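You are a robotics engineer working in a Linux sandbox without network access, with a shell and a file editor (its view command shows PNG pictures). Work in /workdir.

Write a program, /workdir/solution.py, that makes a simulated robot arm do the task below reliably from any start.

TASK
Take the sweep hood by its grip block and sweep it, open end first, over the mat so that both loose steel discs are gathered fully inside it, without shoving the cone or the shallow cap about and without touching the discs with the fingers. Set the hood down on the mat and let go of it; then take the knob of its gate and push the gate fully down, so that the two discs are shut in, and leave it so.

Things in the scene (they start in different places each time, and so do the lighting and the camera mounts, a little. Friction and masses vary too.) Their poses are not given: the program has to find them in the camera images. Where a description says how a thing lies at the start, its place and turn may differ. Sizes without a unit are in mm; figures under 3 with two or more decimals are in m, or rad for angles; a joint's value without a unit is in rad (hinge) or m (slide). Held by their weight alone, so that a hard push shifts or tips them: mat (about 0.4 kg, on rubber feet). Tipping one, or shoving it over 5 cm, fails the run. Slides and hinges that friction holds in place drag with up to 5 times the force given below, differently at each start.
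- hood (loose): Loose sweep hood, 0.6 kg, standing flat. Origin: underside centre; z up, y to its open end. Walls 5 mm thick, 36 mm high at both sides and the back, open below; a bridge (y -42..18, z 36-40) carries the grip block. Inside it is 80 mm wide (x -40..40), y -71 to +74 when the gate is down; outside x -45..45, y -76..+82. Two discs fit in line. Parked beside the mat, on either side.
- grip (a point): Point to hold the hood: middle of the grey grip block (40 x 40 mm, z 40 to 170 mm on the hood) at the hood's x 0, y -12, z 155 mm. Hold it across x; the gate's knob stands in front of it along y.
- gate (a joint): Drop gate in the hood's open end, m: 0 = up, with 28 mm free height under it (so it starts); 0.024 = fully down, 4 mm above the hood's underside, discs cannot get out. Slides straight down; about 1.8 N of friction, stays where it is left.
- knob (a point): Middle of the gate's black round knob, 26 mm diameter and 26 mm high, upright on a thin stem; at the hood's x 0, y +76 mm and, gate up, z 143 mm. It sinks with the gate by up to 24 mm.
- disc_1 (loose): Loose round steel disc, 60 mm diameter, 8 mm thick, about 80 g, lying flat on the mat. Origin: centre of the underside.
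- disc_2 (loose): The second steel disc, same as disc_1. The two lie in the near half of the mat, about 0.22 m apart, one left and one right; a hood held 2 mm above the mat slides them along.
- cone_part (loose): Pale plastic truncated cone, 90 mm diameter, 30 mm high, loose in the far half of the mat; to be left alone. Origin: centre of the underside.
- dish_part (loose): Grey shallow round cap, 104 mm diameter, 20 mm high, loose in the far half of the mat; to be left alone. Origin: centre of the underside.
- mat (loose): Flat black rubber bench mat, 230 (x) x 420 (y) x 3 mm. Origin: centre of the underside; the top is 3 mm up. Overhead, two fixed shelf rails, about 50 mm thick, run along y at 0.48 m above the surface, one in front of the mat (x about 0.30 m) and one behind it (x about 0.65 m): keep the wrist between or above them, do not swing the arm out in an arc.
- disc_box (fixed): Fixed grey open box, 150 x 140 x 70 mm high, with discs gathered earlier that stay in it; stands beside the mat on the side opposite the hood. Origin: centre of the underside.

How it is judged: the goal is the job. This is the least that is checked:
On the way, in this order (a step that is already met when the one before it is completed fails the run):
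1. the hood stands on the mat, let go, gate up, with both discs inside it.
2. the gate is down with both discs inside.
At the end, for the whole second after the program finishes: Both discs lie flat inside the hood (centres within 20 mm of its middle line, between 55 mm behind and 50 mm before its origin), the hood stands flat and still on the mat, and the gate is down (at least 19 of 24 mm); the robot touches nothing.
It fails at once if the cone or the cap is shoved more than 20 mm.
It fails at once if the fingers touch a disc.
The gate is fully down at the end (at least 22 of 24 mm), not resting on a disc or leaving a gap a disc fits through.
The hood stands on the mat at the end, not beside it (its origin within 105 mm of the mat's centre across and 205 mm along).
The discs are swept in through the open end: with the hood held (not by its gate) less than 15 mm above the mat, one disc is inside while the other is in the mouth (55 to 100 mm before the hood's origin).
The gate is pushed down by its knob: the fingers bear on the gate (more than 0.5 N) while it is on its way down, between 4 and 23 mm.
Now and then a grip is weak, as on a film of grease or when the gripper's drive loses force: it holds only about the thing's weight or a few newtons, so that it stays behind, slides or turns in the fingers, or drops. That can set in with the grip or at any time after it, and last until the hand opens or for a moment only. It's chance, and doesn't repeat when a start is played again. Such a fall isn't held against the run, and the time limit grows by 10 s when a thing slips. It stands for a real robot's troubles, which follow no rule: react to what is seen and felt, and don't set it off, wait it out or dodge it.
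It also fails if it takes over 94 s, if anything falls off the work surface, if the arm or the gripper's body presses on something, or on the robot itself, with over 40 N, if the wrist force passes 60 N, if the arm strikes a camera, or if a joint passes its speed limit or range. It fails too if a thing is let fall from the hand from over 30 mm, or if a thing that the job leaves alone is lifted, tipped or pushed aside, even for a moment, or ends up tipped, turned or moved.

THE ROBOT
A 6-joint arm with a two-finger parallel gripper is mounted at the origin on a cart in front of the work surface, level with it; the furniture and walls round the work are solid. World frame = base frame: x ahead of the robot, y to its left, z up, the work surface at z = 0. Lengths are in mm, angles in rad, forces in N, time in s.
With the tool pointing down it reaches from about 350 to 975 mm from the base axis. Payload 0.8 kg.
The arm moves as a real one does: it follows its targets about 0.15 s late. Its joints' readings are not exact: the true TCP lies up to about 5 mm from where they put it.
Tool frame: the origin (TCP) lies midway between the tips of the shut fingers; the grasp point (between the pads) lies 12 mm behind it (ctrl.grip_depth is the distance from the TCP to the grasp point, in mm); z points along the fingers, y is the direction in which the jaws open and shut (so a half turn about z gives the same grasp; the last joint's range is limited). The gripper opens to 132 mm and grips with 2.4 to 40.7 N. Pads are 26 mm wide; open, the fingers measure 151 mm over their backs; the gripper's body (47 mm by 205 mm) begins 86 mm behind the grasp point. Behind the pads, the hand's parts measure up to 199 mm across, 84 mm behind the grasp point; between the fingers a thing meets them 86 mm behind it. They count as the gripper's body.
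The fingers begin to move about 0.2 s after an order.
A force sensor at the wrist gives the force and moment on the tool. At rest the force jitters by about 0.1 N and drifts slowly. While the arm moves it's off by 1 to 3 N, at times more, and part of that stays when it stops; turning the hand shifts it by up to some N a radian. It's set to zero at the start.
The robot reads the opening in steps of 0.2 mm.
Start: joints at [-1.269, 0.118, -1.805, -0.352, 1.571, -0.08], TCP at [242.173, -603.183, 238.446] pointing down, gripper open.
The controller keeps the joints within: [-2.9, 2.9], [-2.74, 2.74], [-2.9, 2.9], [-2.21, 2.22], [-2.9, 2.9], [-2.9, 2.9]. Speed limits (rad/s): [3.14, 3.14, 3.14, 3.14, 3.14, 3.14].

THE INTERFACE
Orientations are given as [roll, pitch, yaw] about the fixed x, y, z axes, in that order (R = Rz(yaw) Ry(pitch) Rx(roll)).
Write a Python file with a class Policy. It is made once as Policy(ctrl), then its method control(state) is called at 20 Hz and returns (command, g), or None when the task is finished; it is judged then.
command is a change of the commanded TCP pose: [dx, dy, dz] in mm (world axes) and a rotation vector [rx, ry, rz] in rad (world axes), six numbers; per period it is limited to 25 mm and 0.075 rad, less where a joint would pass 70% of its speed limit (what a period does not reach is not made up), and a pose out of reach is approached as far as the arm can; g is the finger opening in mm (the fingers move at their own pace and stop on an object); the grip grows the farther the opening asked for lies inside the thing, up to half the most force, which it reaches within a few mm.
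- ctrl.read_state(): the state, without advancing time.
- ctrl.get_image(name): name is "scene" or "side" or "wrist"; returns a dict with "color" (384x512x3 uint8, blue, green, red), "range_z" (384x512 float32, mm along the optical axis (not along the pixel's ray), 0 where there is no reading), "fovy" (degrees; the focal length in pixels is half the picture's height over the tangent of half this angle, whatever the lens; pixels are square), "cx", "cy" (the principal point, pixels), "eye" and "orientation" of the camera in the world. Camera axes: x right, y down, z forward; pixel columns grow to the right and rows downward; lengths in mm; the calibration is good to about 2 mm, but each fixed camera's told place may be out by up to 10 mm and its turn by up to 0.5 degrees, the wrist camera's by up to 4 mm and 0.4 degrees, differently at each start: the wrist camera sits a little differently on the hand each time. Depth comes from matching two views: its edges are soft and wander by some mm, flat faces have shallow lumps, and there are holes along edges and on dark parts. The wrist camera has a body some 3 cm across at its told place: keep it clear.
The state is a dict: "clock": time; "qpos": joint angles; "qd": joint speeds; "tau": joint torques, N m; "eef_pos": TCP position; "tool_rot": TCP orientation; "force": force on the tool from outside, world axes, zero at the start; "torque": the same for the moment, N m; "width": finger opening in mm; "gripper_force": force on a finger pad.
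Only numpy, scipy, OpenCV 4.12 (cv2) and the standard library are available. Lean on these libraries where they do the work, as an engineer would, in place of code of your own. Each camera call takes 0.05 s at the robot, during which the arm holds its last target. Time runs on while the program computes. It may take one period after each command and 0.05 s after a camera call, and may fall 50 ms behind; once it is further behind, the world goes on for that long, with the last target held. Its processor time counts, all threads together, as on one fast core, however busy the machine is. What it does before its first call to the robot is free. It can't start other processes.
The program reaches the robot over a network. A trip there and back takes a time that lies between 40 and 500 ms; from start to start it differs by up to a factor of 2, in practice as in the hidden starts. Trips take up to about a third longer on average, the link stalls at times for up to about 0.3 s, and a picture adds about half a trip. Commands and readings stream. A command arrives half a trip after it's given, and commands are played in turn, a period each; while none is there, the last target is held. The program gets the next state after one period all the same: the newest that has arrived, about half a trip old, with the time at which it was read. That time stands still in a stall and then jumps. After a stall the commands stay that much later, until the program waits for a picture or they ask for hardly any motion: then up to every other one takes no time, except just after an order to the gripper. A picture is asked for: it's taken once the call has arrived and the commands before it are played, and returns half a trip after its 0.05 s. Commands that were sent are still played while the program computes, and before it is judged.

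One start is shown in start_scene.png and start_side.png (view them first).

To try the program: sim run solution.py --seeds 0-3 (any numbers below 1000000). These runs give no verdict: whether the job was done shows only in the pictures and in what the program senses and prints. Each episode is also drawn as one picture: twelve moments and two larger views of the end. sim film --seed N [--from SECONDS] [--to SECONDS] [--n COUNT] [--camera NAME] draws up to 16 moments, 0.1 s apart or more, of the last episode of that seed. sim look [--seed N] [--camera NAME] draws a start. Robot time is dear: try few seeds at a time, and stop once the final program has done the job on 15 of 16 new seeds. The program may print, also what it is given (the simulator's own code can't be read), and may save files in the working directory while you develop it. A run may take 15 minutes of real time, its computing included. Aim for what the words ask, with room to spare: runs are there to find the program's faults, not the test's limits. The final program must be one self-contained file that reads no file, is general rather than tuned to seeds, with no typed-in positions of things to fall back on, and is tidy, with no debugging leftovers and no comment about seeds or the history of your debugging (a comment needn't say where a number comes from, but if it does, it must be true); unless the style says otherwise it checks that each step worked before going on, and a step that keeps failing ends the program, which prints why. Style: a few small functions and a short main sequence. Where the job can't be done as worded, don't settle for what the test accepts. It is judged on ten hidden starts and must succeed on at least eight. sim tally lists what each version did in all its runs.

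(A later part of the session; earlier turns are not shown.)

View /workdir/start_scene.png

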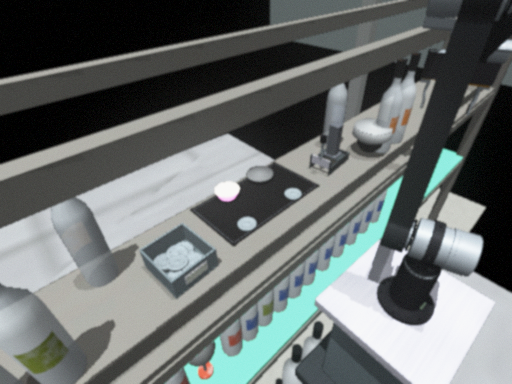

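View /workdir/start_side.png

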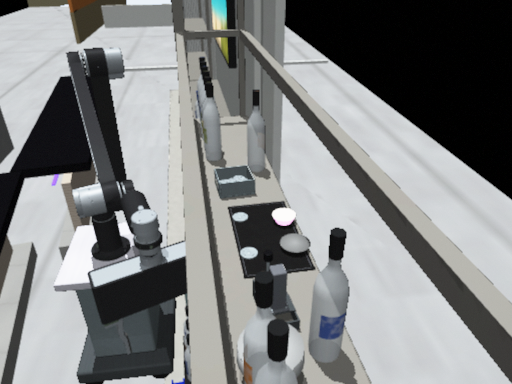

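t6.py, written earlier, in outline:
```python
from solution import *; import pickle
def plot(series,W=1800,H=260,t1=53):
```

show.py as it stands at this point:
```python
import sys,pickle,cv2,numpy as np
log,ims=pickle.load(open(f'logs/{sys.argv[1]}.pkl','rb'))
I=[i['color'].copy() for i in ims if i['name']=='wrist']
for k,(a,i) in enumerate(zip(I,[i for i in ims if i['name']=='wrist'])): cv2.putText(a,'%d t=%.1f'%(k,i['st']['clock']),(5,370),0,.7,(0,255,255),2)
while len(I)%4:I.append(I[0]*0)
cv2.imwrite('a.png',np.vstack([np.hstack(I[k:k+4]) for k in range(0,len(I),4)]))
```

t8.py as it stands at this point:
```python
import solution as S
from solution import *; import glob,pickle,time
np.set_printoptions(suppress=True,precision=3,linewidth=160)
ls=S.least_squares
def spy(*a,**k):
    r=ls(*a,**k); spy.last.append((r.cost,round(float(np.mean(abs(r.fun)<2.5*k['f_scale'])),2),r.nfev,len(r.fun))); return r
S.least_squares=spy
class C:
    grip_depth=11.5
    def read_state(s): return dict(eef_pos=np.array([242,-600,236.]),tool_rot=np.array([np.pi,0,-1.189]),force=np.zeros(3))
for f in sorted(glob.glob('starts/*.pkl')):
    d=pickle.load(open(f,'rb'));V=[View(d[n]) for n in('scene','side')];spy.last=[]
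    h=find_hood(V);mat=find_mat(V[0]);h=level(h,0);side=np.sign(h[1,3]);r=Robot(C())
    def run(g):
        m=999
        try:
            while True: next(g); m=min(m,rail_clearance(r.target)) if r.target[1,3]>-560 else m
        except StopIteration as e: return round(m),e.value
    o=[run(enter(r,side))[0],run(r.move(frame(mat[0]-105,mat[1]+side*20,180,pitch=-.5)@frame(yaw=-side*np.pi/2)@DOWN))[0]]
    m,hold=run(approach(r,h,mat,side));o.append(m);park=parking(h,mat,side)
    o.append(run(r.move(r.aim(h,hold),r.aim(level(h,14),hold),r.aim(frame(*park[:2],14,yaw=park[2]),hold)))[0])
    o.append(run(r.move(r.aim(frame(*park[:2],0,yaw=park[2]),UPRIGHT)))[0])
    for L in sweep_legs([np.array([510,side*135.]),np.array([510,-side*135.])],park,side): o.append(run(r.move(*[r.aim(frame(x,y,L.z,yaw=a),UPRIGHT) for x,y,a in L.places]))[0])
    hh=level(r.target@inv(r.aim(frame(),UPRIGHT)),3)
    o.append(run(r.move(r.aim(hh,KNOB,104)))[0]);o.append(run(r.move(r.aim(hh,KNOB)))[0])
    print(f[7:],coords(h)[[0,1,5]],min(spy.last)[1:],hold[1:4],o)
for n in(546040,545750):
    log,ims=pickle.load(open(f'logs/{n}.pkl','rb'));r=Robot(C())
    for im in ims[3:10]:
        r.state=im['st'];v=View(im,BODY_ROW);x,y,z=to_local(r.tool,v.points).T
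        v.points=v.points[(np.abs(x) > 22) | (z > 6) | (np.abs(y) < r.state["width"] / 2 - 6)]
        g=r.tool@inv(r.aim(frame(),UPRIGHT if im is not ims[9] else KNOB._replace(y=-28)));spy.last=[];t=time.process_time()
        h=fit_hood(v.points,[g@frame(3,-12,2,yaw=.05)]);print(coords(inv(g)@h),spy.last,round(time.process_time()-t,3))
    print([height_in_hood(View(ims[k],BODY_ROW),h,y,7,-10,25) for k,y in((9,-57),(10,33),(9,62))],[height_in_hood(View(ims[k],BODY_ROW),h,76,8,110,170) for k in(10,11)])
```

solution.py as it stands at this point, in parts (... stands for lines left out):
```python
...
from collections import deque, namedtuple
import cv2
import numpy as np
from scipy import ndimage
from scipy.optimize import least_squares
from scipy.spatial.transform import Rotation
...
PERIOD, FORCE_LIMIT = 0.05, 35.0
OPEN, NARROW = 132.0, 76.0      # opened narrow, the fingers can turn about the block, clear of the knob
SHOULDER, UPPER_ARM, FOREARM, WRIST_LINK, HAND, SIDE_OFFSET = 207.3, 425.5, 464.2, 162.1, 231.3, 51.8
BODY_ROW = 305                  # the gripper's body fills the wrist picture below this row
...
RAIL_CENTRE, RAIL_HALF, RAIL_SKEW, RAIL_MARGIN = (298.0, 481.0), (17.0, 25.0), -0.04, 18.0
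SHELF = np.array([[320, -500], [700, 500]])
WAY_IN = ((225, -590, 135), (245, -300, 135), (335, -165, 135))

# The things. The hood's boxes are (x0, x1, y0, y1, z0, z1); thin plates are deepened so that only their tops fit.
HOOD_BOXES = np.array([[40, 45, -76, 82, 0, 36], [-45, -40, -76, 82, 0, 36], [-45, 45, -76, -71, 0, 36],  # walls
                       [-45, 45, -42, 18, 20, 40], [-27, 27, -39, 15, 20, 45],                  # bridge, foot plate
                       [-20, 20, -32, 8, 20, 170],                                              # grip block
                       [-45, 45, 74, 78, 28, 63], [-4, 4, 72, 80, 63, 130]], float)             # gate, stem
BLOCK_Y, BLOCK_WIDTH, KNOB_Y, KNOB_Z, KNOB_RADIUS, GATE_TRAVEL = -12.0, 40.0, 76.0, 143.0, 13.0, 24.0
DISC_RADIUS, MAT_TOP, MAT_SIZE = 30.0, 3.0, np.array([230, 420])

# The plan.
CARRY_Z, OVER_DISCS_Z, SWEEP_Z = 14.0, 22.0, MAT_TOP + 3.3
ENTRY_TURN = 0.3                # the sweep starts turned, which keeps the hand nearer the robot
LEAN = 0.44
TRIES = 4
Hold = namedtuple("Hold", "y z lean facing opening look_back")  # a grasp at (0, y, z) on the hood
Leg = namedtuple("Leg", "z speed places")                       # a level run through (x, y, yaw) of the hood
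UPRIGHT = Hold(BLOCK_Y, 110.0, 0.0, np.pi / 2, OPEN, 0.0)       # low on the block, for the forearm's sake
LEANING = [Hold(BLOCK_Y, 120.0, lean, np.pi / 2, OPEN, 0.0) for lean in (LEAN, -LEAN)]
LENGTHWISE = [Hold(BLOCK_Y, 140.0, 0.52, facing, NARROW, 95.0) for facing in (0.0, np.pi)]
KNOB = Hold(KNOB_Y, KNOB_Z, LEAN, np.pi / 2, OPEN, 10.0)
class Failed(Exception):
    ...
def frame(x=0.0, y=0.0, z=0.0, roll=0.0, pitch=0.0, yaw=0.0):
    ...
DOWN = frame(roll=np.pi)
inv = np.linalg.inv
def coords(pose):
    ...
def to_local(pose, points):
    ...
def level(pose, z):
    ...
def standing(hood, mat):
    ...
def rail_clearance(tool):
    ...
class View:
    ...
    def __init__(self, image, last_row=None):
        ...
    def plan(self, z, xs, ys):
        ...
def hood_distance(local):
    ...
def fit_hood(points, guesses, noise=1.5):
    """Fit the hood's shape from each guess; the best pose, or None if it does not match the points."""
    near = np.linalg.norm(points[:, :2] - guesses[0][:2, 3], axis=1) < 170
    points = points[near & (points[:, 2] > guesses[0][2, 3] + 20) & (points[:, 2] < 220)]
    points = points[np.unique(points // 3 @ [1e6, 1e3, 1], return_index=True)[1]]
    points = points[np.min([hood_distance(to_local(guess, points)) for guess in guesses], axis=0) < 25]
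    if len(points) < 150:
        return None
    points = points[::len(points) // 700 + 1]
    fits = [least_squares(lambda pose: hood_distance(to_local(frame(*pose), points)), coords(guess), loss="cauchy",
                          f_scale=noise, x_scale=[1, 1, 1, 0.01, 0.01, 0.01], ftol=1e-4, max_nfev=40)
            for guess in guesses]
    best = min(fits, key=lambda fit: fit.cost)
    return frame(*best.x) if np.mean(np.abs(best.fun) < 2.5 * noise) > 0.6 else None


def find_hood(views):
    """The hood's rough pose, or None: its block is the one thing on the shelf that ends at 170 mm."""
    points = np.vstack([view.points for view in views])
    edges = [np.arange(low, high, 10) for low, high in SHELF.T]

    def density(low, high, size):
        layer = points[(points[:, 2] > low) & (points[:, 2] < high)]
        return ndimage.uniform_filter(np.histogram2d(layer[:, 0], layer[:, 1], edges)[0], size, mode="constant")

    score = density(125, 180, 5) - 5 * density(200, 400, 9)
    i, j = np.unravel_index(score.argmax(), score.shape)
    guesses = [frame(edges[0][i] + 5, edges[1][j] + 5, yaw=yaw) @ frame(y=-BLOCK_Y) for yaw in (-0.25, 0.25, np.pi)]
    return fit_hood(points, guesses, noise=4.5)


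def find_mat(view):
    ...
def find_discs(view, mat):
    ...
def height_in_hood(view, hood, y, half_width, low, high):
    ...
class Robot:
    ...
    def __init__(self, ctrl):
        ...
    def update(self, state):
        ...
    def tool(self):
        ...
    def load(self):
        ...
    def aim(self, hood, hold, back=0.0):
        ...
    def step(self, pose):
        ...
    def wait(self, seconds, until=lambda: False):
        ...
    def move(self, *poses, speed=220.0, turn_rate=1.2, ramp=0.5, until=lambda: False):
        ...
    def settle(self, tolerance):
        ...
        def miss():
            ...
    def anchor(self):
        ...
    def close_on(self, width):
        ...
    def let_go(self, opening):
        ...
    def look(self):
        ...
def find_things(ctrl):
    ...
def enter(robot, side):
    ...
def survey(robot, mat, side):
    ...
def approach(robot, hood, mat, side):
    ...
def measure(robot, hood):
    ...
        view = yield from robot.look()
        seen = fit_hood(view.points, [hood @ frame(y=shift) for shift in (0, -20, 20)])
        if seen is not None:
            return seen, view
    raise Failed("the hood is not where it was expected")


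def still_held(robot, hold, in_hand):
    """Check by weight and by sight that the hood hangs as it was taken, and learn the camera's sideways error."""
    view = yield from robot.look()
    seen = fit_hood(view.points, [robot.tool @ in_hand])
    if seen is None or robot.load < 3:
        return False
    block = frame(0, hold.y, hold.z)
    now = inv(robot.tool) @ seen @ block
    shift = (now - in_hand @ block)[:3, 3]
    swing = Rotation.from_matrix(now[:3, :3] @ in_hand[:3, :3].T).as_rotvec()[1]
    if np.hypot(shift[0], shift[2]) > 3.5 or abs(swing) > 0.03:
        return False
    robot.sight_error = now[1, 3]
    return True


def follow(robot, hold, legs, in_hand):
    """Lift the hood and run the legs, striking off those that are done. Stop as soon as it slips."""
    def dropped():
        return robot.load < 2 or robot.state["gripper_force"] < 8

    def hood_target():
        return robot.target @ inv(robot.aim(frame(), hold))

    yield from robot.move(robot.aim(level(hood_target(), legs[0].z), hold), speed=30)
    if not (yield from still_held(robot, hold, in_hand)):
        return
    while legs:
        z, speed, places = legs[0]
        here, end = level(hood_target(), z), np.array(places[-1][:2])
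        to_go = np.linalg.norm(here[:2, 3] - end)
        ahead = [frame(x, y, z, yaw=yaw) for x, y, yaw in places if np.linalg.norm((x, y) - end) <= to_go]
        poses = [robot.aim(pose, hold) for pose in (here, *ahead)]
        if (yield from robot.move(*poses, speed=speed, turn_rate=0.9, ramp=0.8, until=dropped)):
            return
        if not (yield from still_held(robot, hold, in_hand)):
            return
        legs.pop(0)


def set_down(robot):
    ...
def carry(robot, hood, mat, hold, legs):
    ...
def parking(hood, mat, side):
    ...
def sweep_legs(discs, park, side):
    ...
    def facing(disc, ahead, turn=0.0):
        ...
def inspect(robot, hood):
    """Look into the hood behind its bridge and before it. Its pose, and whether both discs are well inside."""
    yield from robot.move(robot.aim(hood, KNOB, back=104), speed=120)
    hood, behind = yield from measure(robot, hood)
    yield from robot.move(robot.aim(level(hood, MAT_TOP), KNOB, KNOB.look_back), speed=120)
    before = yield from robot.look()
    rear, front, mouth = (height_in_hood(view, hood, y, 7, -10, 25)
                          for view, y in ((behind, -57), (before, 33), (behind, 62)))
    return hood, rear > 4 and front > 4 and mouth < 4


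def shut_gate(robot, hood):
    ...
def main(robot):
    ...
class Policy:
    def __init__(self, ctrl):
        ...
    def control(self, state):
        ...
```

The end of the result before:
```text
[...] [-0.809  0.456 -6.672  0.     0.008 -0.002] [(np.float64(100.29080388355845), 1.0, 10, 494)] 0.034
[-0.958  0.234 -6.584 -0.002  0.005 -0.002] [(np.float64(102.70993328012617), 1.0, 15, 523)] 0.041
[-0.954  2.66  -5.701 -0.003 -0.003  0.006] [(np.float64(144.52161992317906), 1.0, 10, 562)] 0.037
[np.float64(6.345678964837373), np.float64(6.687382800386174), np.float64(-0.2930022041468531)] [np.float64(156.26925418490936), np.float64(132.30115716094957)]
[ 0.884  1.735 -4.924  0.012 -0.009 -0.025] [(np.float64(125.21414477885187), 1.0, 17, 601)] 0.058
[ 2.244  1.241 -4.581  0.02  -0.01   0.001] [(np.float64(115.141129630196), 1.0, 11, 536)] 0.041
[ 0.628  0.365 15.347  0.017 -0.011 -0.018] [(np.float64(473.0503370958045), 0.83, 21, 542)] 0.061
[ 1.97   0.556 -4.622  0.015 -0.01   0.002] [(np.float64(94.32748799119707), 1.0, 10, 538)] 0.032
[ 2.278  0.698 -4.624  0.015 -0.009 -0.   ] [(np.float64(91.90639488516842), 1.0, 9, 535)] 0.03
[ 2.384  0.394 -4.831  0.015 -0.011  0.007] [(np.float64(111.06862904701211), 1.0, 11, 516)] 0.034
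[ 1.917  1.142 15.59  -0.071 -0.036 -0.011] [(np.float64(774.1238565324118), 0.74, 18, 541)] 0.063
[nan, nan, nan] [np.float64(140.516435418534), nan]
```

```bash
cd /workdir; python3 - <<'E'
s=open('solution.py').read()
a=s.index("    fits = [least_squares");b=s.index("def find_hood")
s=s[:a]+'''
    def refine(pose, scale):
        local = to_local(pose, points)
        fit = least_squares(lambda change: hood_distance(to_local(frame(*change), local)), np.zeros(6), loss="cauchy",
                            f_scale=scale, x_scale=[2, 2, 2, 0.01, 0.01, 0.01], ftol=1e-3, max_nfev=30)
        return pose @ frame(*fit.x), fit

    rough, _ = min((refine(guess, noise + 3) for guess in guesses), key=lambda result: result[1].cost)
    pose, fit = refine(rough, noise)
    return pose if np.mean(np.abs(fit.fun) < 2.5 * noise) > 0.7 else None


'''+s[b:]
open('solution.py','w').write(s)
E
cat > t9.py <<'E'
from solution import *; import pickle,time
np.set_printoptions(suppress=True,precision=3,linewidth=160)
class C:
    grip_depth=11.5
    def read_state(s): return dict(eef_pos=np.array([242,-600,236.]),tool_rot=np.array([np.pi,0,-1.189]),force=np.zeros(3))
rng=np.random.default_rng(0)
for n in(546040,545750):
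    log,ims=pickle.load(open(f'logs/{n}.pkl','rb'));r=Robot(C())
    for im in ims[3:10]:
        r.state=im['st'];v=View(im,BODY_ROW);x,y,z=to_local(r.tool,v.points).T
        v.points=v.points[(np.abs(x) > 22) | (z > 6) | (np.abs(y) < r.state["width"] / 2 - 6)]
        g=r.tool@inv(r.aim(frame(),UPRIGHT if im is not ims[9] else KNOB._replace(y=-28)));t=time.process_time()
        H=[fit_hood(v.points,[g@frame(*rng.uniform(-1,1,6)*[14,14,4,.02,.02,.12])]) for _ in range(20)]
        A=np.array([coords(inv(g)@h) for h in H if h is not None]);m=np.median(A,0)
        print(len(A),m,np.abs(A-m).max(0),round((time.process_time()-t)/20,3))
E
OMP_NUM_THREADS=1 python3 t9.py;  OMP_NUM_THREADS=1 python3 t8.py | cut -c1-130
```

```text
20 [ 2.362 -1.572 -6.69   0.001  0.003  0.009] [0.236 0.105 0.072 0.001 0.005 0.003] 0.048
20 [-0.593  0.587 -6.65   0.001  0.005  0.002] [0.606 0.219 0.108 0.002 0.004 0.009] 0.044
20 [-0.557 -0.188 -6.658 -0.004  0.016  0.002] [0.168 0.216 0.049 0.002 0.005 0.004] 0.044
20 [-1.078  0.203 -6.272 -0.001  0.009  0.   ] [0.207 0.137 0.16  0.001 0.004 0.003] 0.044
20 [-0.598  0.504 -6.71   0.001  0.007 -0.001] [0.261 0.106 0.057 0.001 0.002 0.005] 0.042
20 [-0.861  0.192 -6.601 -0.002  0.004 -0.   ] [0.284 0.075 0.083 0.001 0.001 0.004] 0.042
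20 [-0.989  2.671 -5.675 -0.003 -0.006  0.004] [0.183 2.956 0.066 0.001 0.006 0.003] 0.048
20 [ 0.96   1.689 -4.947  0.011 -0.007 -0.022] [0.29  0.222 0.092 0.002 0.013 0.006] 0.049
20 [ 2.265  1.128 -4.608  0.019 -0.008  0.002] [0.401 0.174 0.161 0.001 0.006 0.005] 0.044
20 [ 2.242  0.431 -4.971  0.014 -0.005  0.004] [0.276 0.081 0.042 0.    0.002 0.005] 0.044
20 [ 1.888  0.49  -4.615  0.015 -0.008 -0.001] [0.311 0.129 0.061 0.001 0.002 0.004] 0.044
20 [ 2.199  0.742 -4.586  0.015 -0.009  0.002] [2.314 0.17  0.062 0.001 0.004 0.011] 0.045
20 [ 2.33   0.381 -4.848  0.015 -0.011  0.005] [0.531 0.088 0.082 0.001 0.005 0.006] 0.046
20 [ 2.353  3.624 -5.073  0.007  0.002  0.003] [0.147 2.764 0.081 0.002 0.004 0.004] 0.05
519133.pkl [476.581 393.697   0.246] (0.92, 3, 559) (140.0, 0.52, 0.0) [36, 20, 22, 61, 54, 21, 16, 27, 27]
520381.pkl [ 506.054 -331.754    0.018] (1.0, 2, 563) (120.0, -0.44, 1.5707963267948966) [36, 20, 22, 33, 80, 37, 20, 20, 20]
530911.pkl [442.054 444.528   0.223] (1.0, 3, 620) (120.0, 0.44, 1.5707963267948966) [36, 20, 22, 25, 59, 21, 16, 27, 27]
532211.pkl [ 406.581 -391.497    0.162] (0.85, 3, 569) (110.0, 0.0, 1.5707963267948966) [36, 22, 25, 60, 60, 37, 20, 20, 20]
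534729.pkl [ 402.569 -338.062   -0.113] (0.99, 3, 487) (110.0, 0.0, 1.5707963267948966) [36, 20, 22, 74, 76, 37, 20, 20, 20]
535155.pkl [ 485.042 -383.206    0.05 ] (0.83, 4, 540) (120.0, -0.44, 1.5707963267948966) [36, 20, 22, 43, 79, 37, 20, 20, 20]
539368.pkl [432.291 429.971  -0.27 ] (0.98, 8, 530) (120.0, 0.44, 1.5707963267948966) [36, 20, 23, 64, 51, 21, 16, 27, 27]
539729.pkl [ 398.326 -408.835    0.223] (0.9, 3, 539) (110.0, 0.0, 1.5707963267948966) [36, 20, 22, 64, 69, 37, 20, 20, 20]
542021.pkl [518.328 376.831  -0.348] (0.99, 2, 608) (120.0, 0.44, 1.5707963267948966) [36, 20, 23, 26, 52, 21, 16, 27, 27]
542795.pkl [ 548.023 -326.435   -0.071] (1.0, 4, 569) (140.0, 0.52, 0.0) [36, 22, 25, 61, 58, 37, 20, 20, 20]
545722.pkl [437.549 352.472   0.226] (0.99, 3, 666) (110.0, 0.0, 1.5707963267948966) [36, 21, 24, 29, 44, 21, 16, 27, 27]
545750.pkl [ 398.794 -344.338   -0.246] (0.99, 3, 588) (110.0, 0.0, 1.5707963267948966) [36, 20, 22, 72, 73, 37, 20, 20, 20]
546040.pkl [411.333 397.784  -0.225] (1.0, 3, 589) (110.0, 0.0, 1.5707963267948966) [36, 20, 23, 37, 46, 21, 16, 27, 27]
551129.pkl [ 403.043 -308.157   -0.314] (0.99, 3, 591) (110.0, 0.0, 1.5707963267948966) [36, 22, 25, 61, 61, 37, 20, 20, 20]
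552182.pkl [ 527.276 -353.662   -0.118] (1.0, 2, 653) (140.0, 0.52, 0.0) [36, 22, 25, 61, 58, 37, 20, 20, 20]
555289.pkl [ 389.633 -353.985    0.279] (1.0, 3, 522) (110.0, 0.0, 1.5707963267948966) [36, 20, 22, 69, 69, 37, 20, 20, 20]
s0.pkl [443.222 357.666  -0.238] (0.99, 3, 511) (110.0, 0.0, 1.5707963267948966) [36, 20, 23, 28, 46, 21, 16, 27, 27]
s1.pkl [451.582 397.46   -0.06 ] (1.0, 3, 510) (120.0, 0.44, 1.5707963267948966) [36, 20, 22, 47, 52, 21, 16, 27, 27]
s2.pkl [433.03  401.483   0.156] (0.99, 3, 632) (110.0, 0.0, 1.5707963267948966) [36, 20, 22, 23, 53, 21, 16, 27, 27]
s3.pkl [507.551 389.456  -0.305] (0.98, 3, 508) (120.0, 0.44, 1.5707963267948966) [36, 20, 22, 29, 60, 21, 16, 27, 27]
[ 2.292 -1.57  -6.628  0.001  0.003  0.009] [(np.float64(159.49640417773017), 1.0, 7, 614), (np.float64(122.94676067314354), 1.0, 
[-0.402  0.52  -6.602  0.001  0.008  0.005] [(np.float64(137.6413700319491), 1.0, 10, 529), (np.float64(103.3670257104131), 1.0, 3
[-0.479 -0.094 -6.673 -0.003  0.014  0.005] [(np.float64(134.46652815616218), 1.0, 11, 529), (np.float64(101.1145417000764), 1.0, 
[-1.029  0.177 -6.27  -0.002  0.011  0.001] [(np.float64(126.37794062471013), 1.0, 11, 536), (np.float64(99.01031334004195), 1.0, 
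[-0.809  0.456 -6.672  0.     0.008 -0.002] [(np.float64(131.8368885111216), 1.0, 9, 494), (np.float64(100.29080261212385), 1.0, 3
[-0.959  0.234 -6.584 -0.002  0.005 -0.002] [(np.float64(135.02640692520933), 1.0, 11, 523), (np.float64(102.70993415416122), 1.0,
[-0.912 -0.214 -5.648 -0.004  0.002  0.002] [(np.float64(376.1636452308195), 1.0, 10, 562), (np.float64(259.58653171048445), 1.0, 
[np.float64(6.50907783591763), np.float64(6.592347436332124), np.float64(-0.2714001137729769)] [np.float64(156.34831198989792), np
[ 0.94   1.715 -4.92   0.012 -0.007 -0.023] [(np.float64(163.93586303575302), 1.0, 12, 601), (np.float64(125.68878359603762), 1.0,
[ 2.254  1.225 -4.589  0.02  -0.009  0.001] [(np.float64(154.39955599048793), 1.0, 9, 536), (np.float64(115.10476015416518), 1.0, 
[ 2.305  0.421 -4.941  0.013 -0.005  0.004] [(np.float64(112.59190302049802), 1.0, 9, 542), (np.float64(89.80262081719091), 1.0, 3
[ 1.946  0.558 -4.613  0.015 -0.009  0.002] [(np.float64(122.7444135735951), 1.0, 9, 538), (np.float64(94.31461505388329), 1.0, 3,
[ 2.278  0.698 -4.624  0.015 -0.009 -0.   ] [(np.float64(114.62699124887796), 1.0, 9, 535), (np.float64(91.90639977747072), 1.0, 3
[ 2.383  0.394 -4.831  0.015 -0.011  0.007] [(np.float64(145.75098964793762), 1.0, 8, 516), (np.float64(111.0686478136422), 1.0, 2
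[ 2.336  3.647 -5.102  0.007  0.003  0.001] [(np.float64(161.78703054788468), 1.0, 13, 541), (np.float64(123.36016919774696), 1.0,
[np.float64(6.3961454707299525), np.float64(5.456970448740533), np.float64(-0.4206327807819523)] [np.float64(155.1711467855202), n
```

```bash
cd /workdir; sed -i 's/\[-45, 45, 74, 78, 28, 63\]/[-45, 45, 74, 80, 28, 63]/; s/rear > 4 and front > 4 and mouth < 4/rear > 3 and front > 3 and mouth < 3/' solution.py
cat >> wrap.txt <<'E'

def _trace(name, show):
    f=globals()[name]
    def g(robot,*a,**k):
        r=yield from f(robot,*a,**k)
        print('  %.1f %s %s'%(robot.state['clock'],name,show(robot,r,a)))
        return r
    globals()[name]=g
_c=lambda T: coords(T).round(3).tolist()
_trace('survey',lambda b,r,a:[x.tolist() for x in r])
_trace('approach',lambda b,r,a:(r.z,r.lean,round(r.facing,1),coords(a[0])[[0,1,5]].round(2).tolist()))
_trace('measure',lambda b,r,a:(coords(r[0])[:3].round(1).tolist(),coords(r[0])[3:].round(3).tolist()))
_trace('set_down',lambda b,r,a:'z %.1f load %.1f'%(b.tool[2,3],b.load))
_fh=fit_hood
def fit_hood(*a,**k):
    fit_hood.last=_fh(*a,**k); return fit_hood.last
def _held(b,r,a):
    if fit_hood.last is None: return 'nofit'
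    B=frame(0,a[0].y,a[0].z); d=coords(inv(b.tool@a[1]@B)@fit_hood.last@B)
    return '%s load %.1f %s %s'%(r,b.load,d[:3].round(1).tolist(),d[3:].round(3).tolist())
_trace('still_held',_held)
_hh=height_in_hood; _H=[]
def height_in_hood(*a):
    r=_hh(*a); _H.append(round(float(r),1)); return r
_trace('inspect',lambda b,r,a:(r[1],_H))
_trace('shut_gate',lambda b,r,a:_H[3:])
E
cat solution.py wrap.txt > dev.py; sim run dev.py --seeds 8,13,16,19
```

```text
seed 8: ran (60.42 s, 0.78 s of it while the program computed)
  peaks (forces smoothed over 0.04 s; joint_speed as a share of its limit): {'wrist_N': 12.49, 'joint_speed': 0.39}
  printed:
      6.9 survey [[484.0, -102.0], [464.0, 136.0]]
      10.1 approach (140.0, 0.52, 0.0, [548.04, -326.47, -0.07])
      11.0 measure ([541.2, -313.2, -2.9], [0.005, 0.002, -0.09])
      16.2 still_held True load 6.4 [-0.3, 0.3, -0.5] [0.011, -0.002, -0.001]
      19.1 still_held True load 6.1 [1.4, 0.4, -0.3] [0.011, 0.008, -0.0]
      22.3 set_down z 130.1 load 1.9
      26.3 measure ([422.4, -319.8, -2.7], [0.011, 0.005, 0.006])
      31.0 still_held True load 6.6 [-1.1, -0.0, -0.4] [-0.001, -0.004, -0.002]
      33.6 still_held True load 6.4 [-0.9, 0.1, -0.3] [-0.002, -0.003, -0.005]
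      43.2 still_held True load 6.3 [-1.4, -0.2, -0.4] [-0.005, -0.011, 0.002]
      44.8 set_down z 102.1 load 0.9
      48.0 measure ([466.7, 125.1, 1.1], [0.008, 0.01, -0.001])
      50.7 inspect (np.True_, [6.1, 5.7, -0.6])
      58.9 shut_gate [131.2]
    Done: both discs are shut in.
    /workdir/logs/542795.pkl min rail gap 16 at 5.5
seed 13: ran (61.28 s, 0.74 s of it while the program computed)
  peaks (forces smoothed over 0.04 s; joint_speed as a share of its limit): {'wrist_N': 12.03, 'joint_speed': 0.4}
  printed:
      6.4 survey [[480.0, 138.0], [463.0, -93.0]]
      10.8 approach (120.0, 0.44, 1.6, [518.34, 376.79, -0.35])
      12.2 measure ([521.5, 375.0, -1.6], [0.01, 0.009, -0.346])
      16.1 still_held True load 5.5 [0.8, 0.1, -0.0] [-0.002, -0.013, -0.002]
      18.8 still_held True load 5.7 [0.4, 0.9, 0.8] [-0.01, -0.016, -0.002]
      21.9 set_down z 110.0 load 1.6
      25.3 measure ([410.0, 331.3, -1.2], [0.007, 0.005, -0.006])
      29.0 still_held True load 5.5 [-1.0, 0.3, -0.4] [-0.001, 0.007, -0.001]
      34.2 still_held True load 5.6 [-1.2, 0.4, -0.2] [0.003, 0.004, -0.005]
      43.6 still_held True load 5.6 [-0.8, 0.1, -0.3] [-0.001, 0.005, -0.0]
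      45.1 set_down z 102.5 load 1.2
      48.0 measure ([465.5, -81.9, 1.5], [0.004, -0.007, 3.141])
      50.3 inspect (np.True_, [7.0, 6.4, -0.1])
      59.8 shut_gate [131.5]
    Done: both discs are shut in.
    /workdir/logs/542021.pkl min rail gap 16 at 4.8
seed 16: ran (60.28 s, 0.68 s of it while the program computed)
  peaks (forces smoothed over 0.04 s; joint_speed as a share of its limit): {'wrist_N': 16.78, 'joint_speed': 0.41}
  printed:
      6.4 survey [[487.0, 138.0], [465.0, -115.0]]
      9.8 approach (140.0, 0.52, 0.0, [476.87, 392.73, 0.25])
      10.9 measure ([466.3, 388.9, -3.9], [0.005, 0.009, 0.248])
      16.3 still_held True load 4.8 [0.2, 0.1, 1.2] [0.005, 0.002, -0.0]
      18.7 still_held True load 5.0 [0.4, 0.1, 0.9] [0.007, 0.003, -0.0]
      21.7 set_down z 130.1 load 1.7
      25.4 measure ([408.7, 333.6, -1.3], [-0.0, 0.005, -0.009])
      29.4 still_held True load 5.3 [-2.1, 1.1, -0.1] [-0.004, -0.0, -0.004]
      34.4 still_held True load 5.1 [-1.5, 1.3, 0.2] [-0.001, 0.007, -0.001]
      44.4 still_held True load 5.3 [-1.7, 0.8, -0.2] [-0.0, 0.001, -0.001]
      46.0 set_down z 102.5 load 1.5
      49.4 measure ([466.9, -104.9, 0.4], [-0.004, -0.008, -3.136])
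      51.8 inspect (np.True_, [6.7, 6.9, -0.1])
      58.7 shut_gate [132.3]
    Done: both discs are shut in.
    /workdir/logs/519133.pkl min rail gap 15 at 4.8
seed 19: ran (75.02 s, 1.02 s of it while the program computed)
  peaks (forces smoothed over 0.04 s; joint_speed as a share of its limit): {'wrist_N': 14.13, 'joint_speed': 0.38}
  printed:
      7.2 survey [[471.0, -95.0], [487.0, 137.0]]
      9.9 approach (120.0, -0.44, 1.6, [506.05, -332.24, 0.01])
      11.1 measure ([503.9, -335.7, -3.5], [0.005, 0.001, 0.026])
      16.6 still_held True load 6.3 [-1.2, 0.2, 0.4] [-0.006, 0.006, -0.006]
      19.5 still_held True load 6.2 [-1.3, -0.1, 0.6] [-0.002, 0.007, -0.005]
      21.7 set_down z 115.9 load 1.8
      25.0 measure ([398.8, -303.1, -3.5], [0.015, 0.004, -0.012])
      30.2 still_held True load 6.3 [0.4, -0.7, 0.2] [-0.011, 0.007, 0.001]
      33.6 still_held False load 6.3 [-0.7, -0.7, -0.1] [-0.033, -0.005, -0.003]
      36.3 set_down z 102.2 load 1.6
    The hood slipped; taking it again.
      39.2 measure ([431.9, -216.2, -1.7], [0.015, -0.032, -0.307])
      44.2 still_held True load 6.3 [1.8, -0.1, 0.1] [0.013, 0.003, -0.001]
      46.0 still_held True load 6.2 [2.4, -0.0, -0.0] [0.014, 0.009, 0.002]
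      55.7 still_held True load 6.3 [3.1, -0.1, -0.2] [0.011, 0.018, 0.001]
      57.6 set_down z 100.9 load 1.9
      61.2 measure ([490.0, 128.3, 0.5], [0.008, 0.009, -0.002])
      64.5 inspect (np.True_, [6.6, 5.3, 0.1])
      73.4 shut_gate [130.8]
    Done: both discs are shut in.
    /workdir/logs/520381.pkl min rail gap 15 at 5.7
seed 8 drawn, picture: /workdir/pics/film_27_8.png
seed 13 drawn, picture: /workdir/pics/film_27_13.png
seed 16 drawn, picture: /workdir/pics/film_27_16.png
seed 19 drawn, picture: /workdir/pics/film_27_19.png
4 run
```

```bash
cd /workdir; python3 - <<'E'
from t6 import *
cv2.imwrite('b.png',np.vstack([trace(520381),trace(519133)]))
E
python3 show.py 520381
```

View /workdir/b.png

View /workdir/a.png

View /workdir/pics/film_27_8.png

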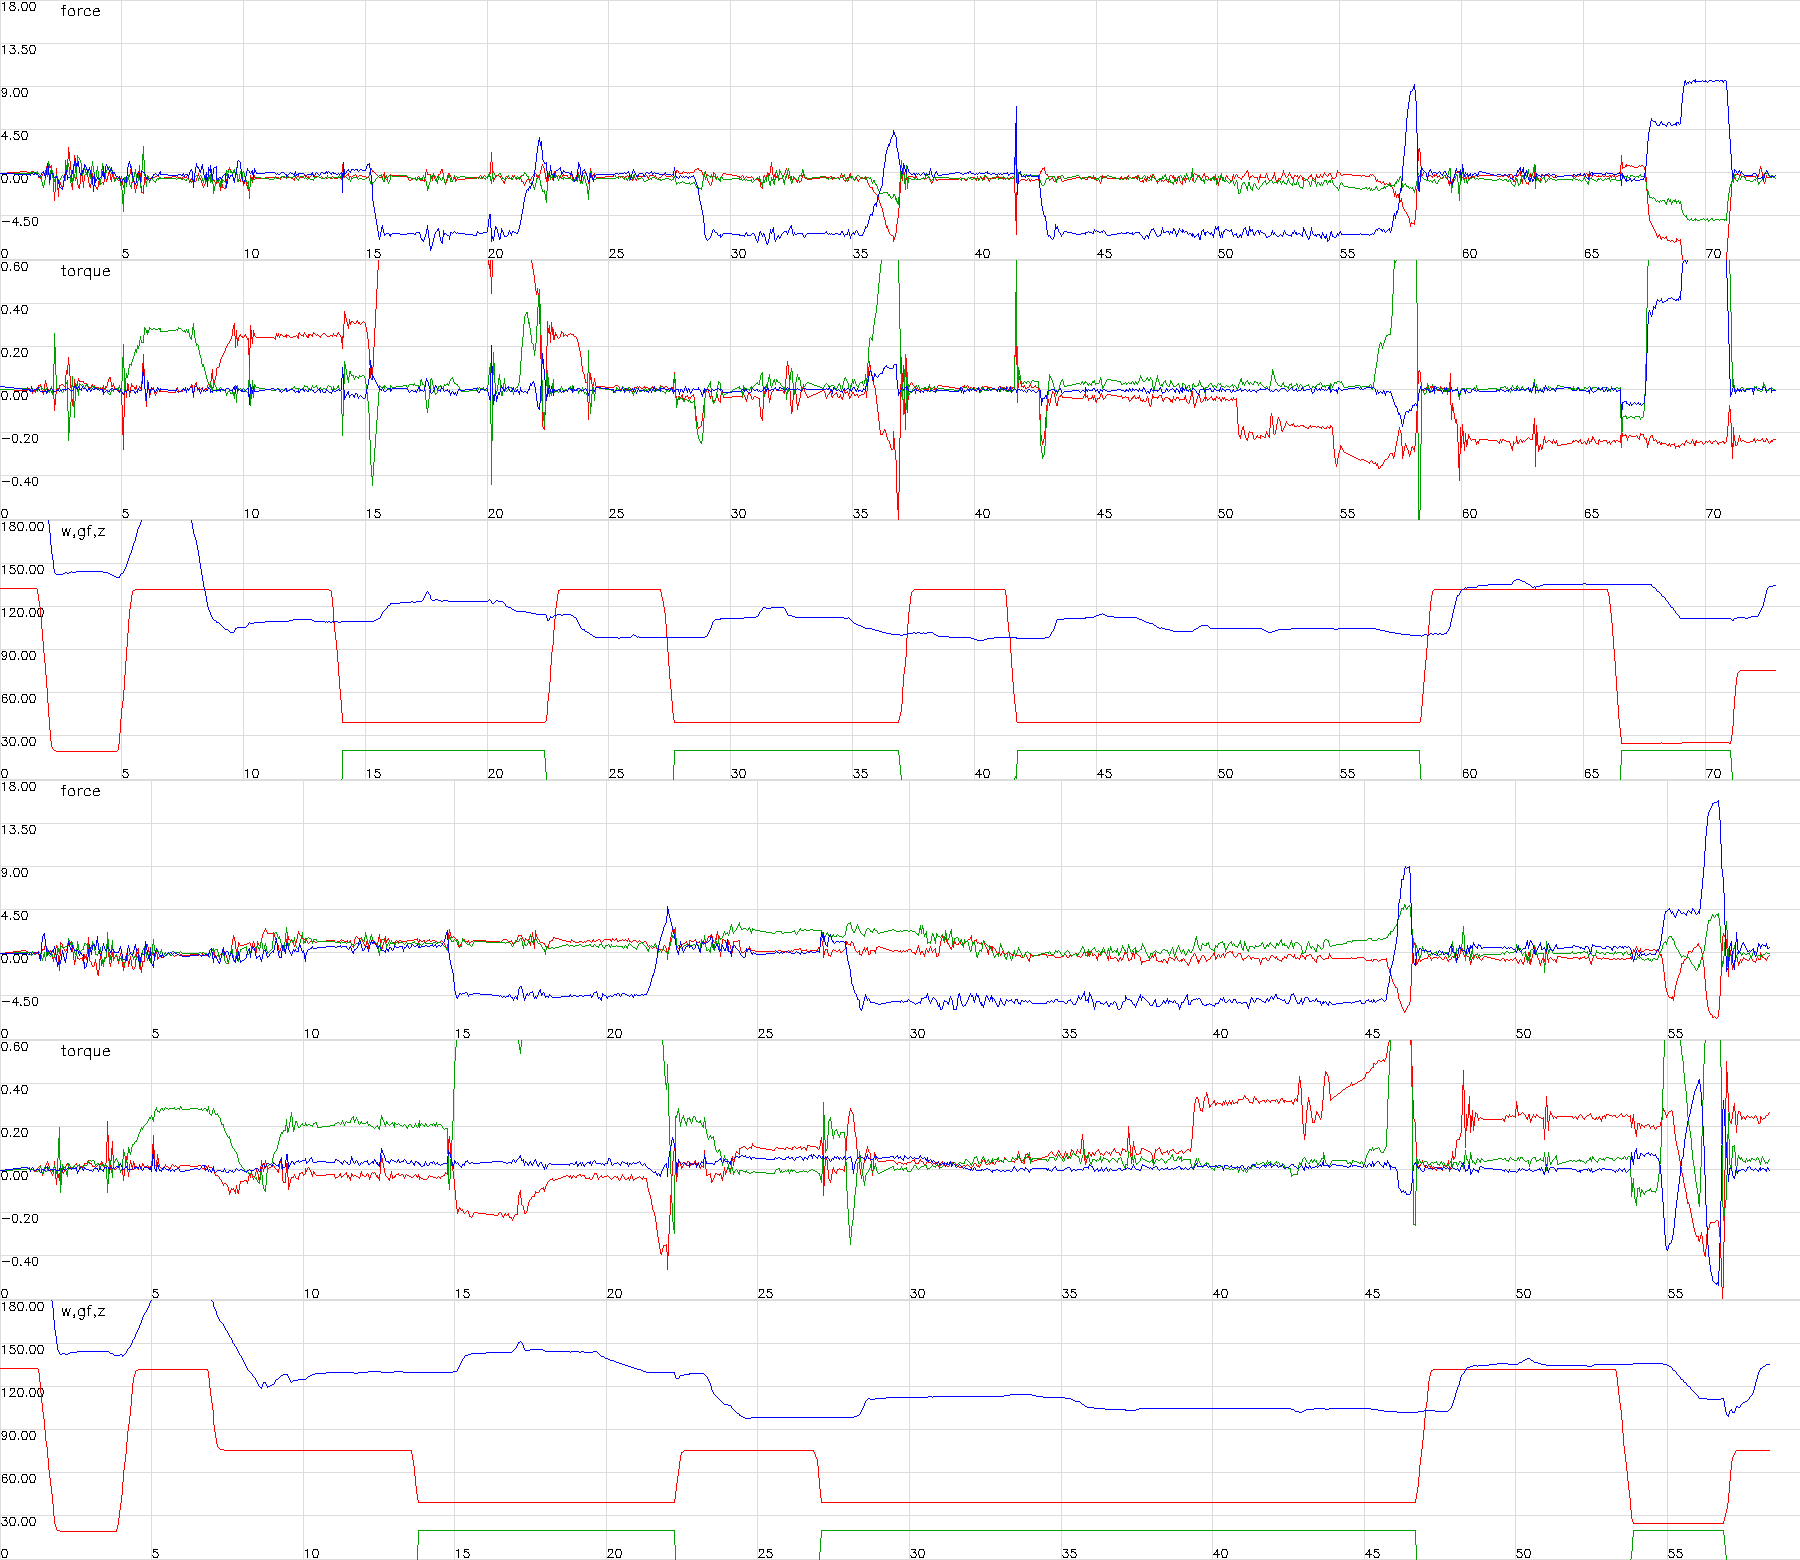

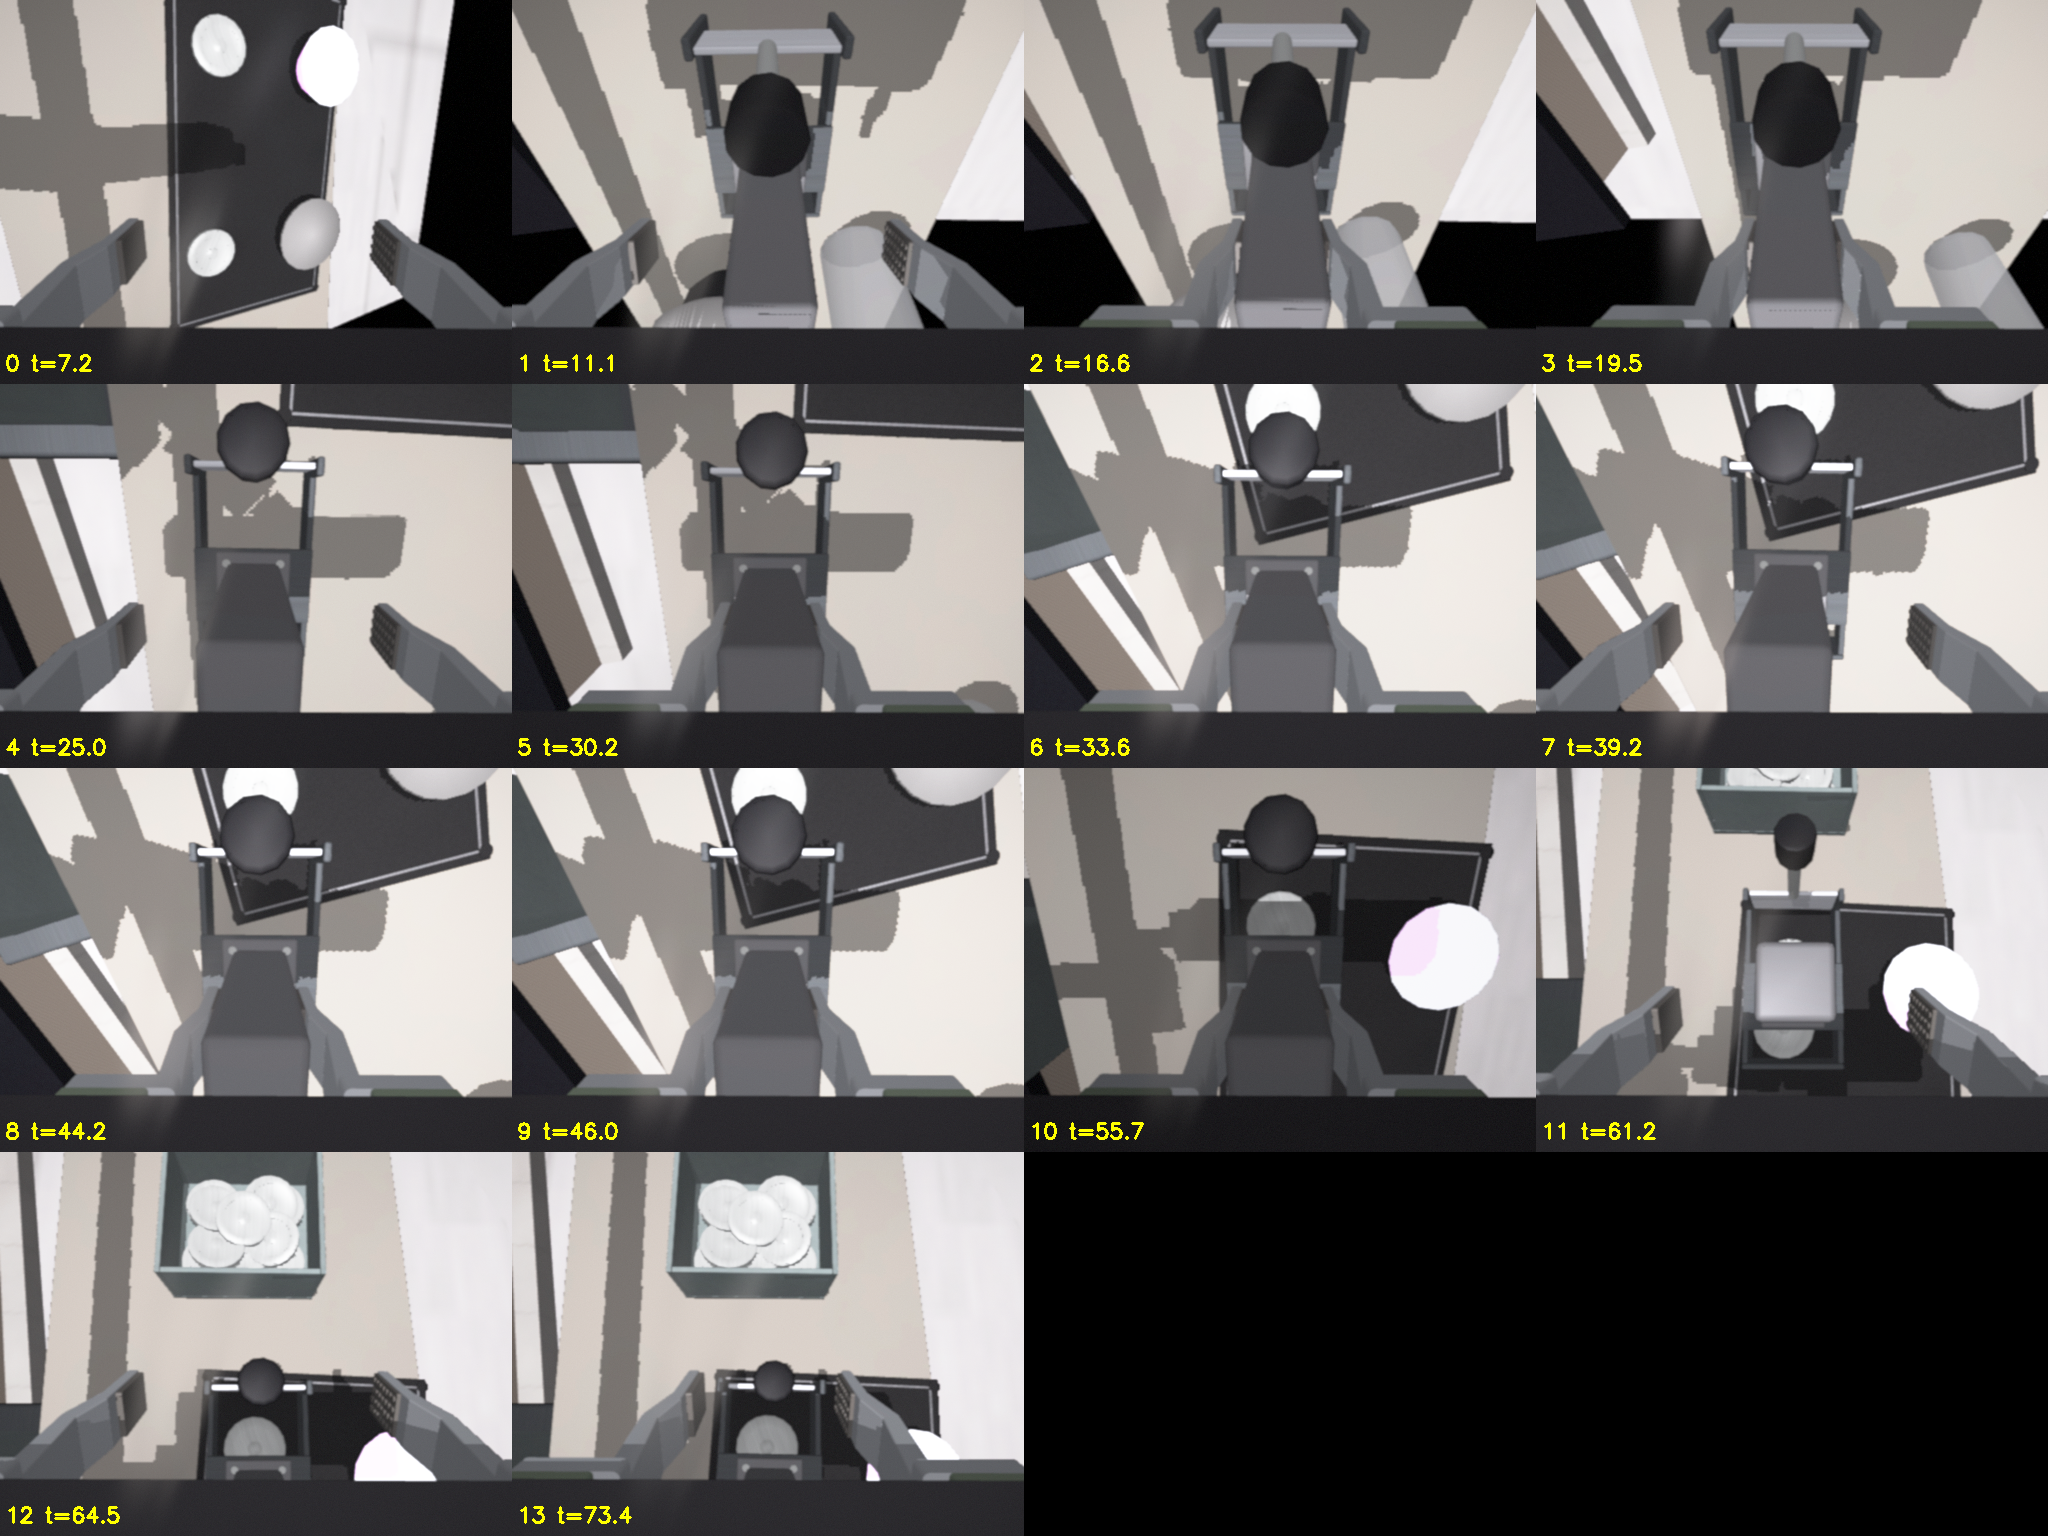

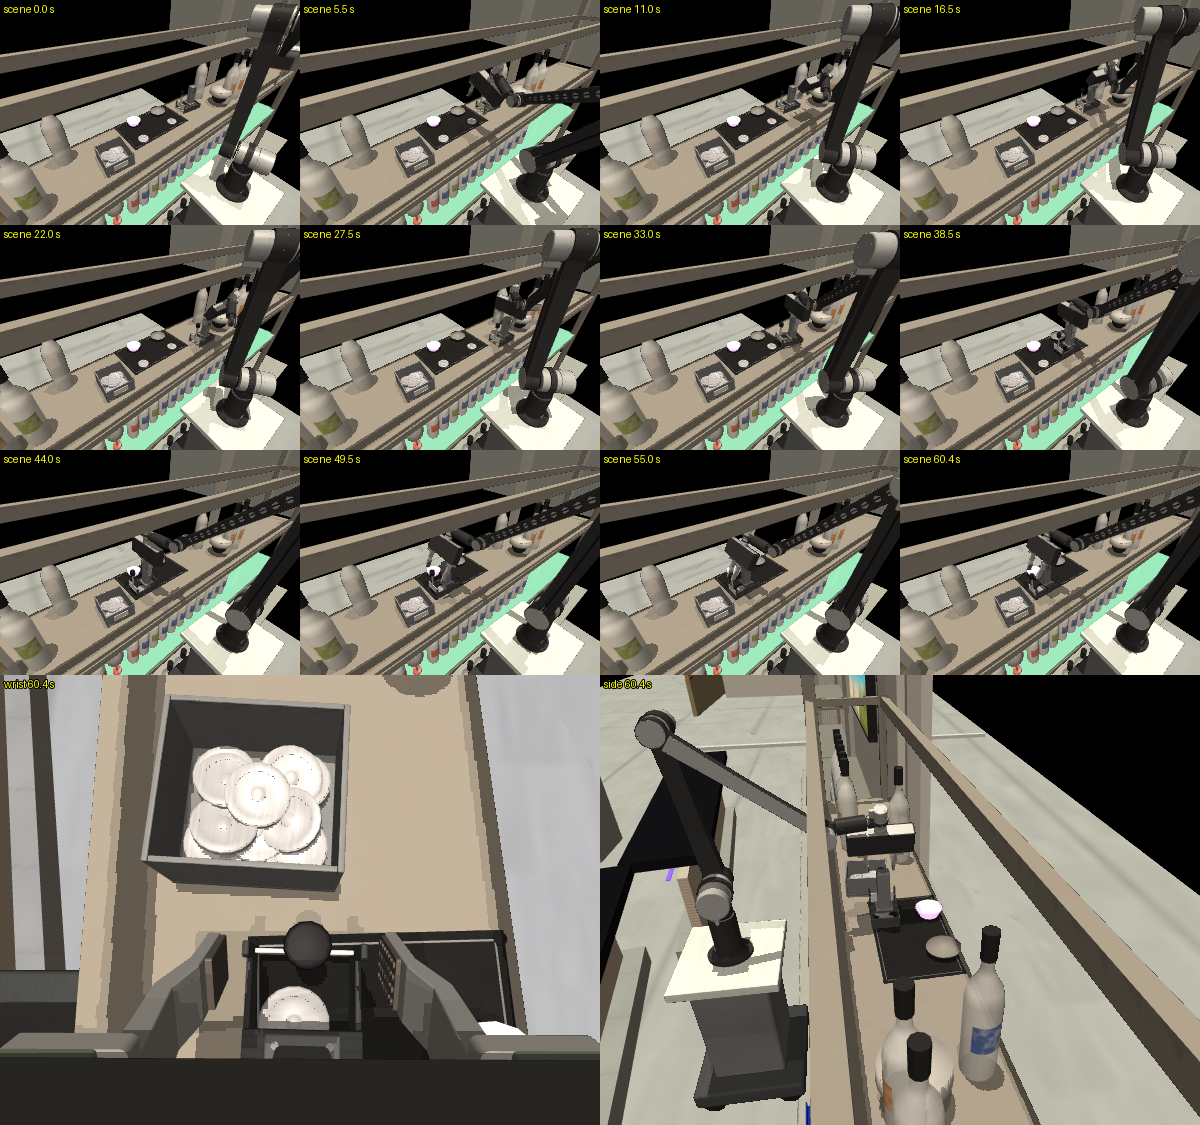

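```bash
cd /workdir; cat > t10.py <<'E'
from solution import *; import pickle,glob
R=[]
for f in sorted(glob.glob('logs/*.pkl')):
    log,ims=pickle.load(open(f,'rb'));v=View(ims[2],BODY_ROW);m0=find_mat(View(ims[0]));m=find_mat(v)
    xs,ys=np.arange(380,700.),np.arange(-230,230.)
    g,h=v.plan(np.nanmedian(v.plan(0,xs,ys)[1]),xs,ys)
    dark=ndimage.binary_opening(ndimage.binary_closing(g<1.5*np.nanpercentile(g,20)+10,np.ones((7,7))),np.ones((15,15)))
    e=[xs[dark[:,j].argmax()] for j in(90,230,370)]
    fl=np.nanmedian(h);p=v.points;p=p[(p[:,2]>fl+11)&(p[:,2]<40)&(p[:,0]>540)&(abs(p[:,1])<200)]
    print(f,m0,m,e,[d.tolist() for d in find_discs(v,m0)],[np.percentile(p[s*p[:,1]>0,0],.5).round() for s in(-1,1)])
    R.append(np.nan_to_num(g)[::-1,::-1])
while len(R)%3:R.append(R[0]*0)
cv2.imwrite('a.png',np.vstack([np.hstack(R[k:k+3]) for k in range(0,len(R),3)]))
E
python3 t10.py
```

View /workdir/a.png

```text
logs/519133.pkl [545.  10.] [540.   5.] [np.float64(426.0), np.float64(428.0), np.float64(430.0)] [[487.0, 138.0], [465.0, -115.0]] [np.float64(567.0), np.float64(578.0)]
logs/520381.pkl [540.  20.] [540.   0.] [np.float64(421.0), np.float64(427.0), np.float64(433.0)] [[487.0, 137.0], [471.0, -95.0]] [np.float64(563.0), np.float64(578.0)]
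logs/542021.pkl [550.   5.] [535.  -5.] [np.float64(424.0), np.float64(428.0), np.float64(432.0)] [[480.0, 138.0], [463.0, -93.0]] [np.float64(569.0), np.float64(582.0)]
logs/542795.pkl [560.   5.] [545. -15.] [np.float64(432.0), np.float64(428.0), np.float64(498.0)] [[484.0, -102.0], [464.0, 136.0]] [np.float64(569.0), np.float64(571.0)]
logs/545750.pkl [540.   5.] [540.   0.] [np.float64(422.0), np.float64(429.0), np.float64(436.0)] [[475.0, -100.0], [478.0, 103.0]] [np.float64(567.0), np.float64(580.0)]
logs/546040.pkl [550.   0.] [545.   0.] [np.float64(428.0), np.float64(433.0), np.float64(439.0)] [[495.0, -125.0], [499.0, 138.0]] [np.float64(572.0), np.float64(591.0)]
[ WARN:0@0.815] global loadsave.cpp:1063 imwrite_ Unsupported depth image for selected encoder is fallbacked to CV_8U.
```

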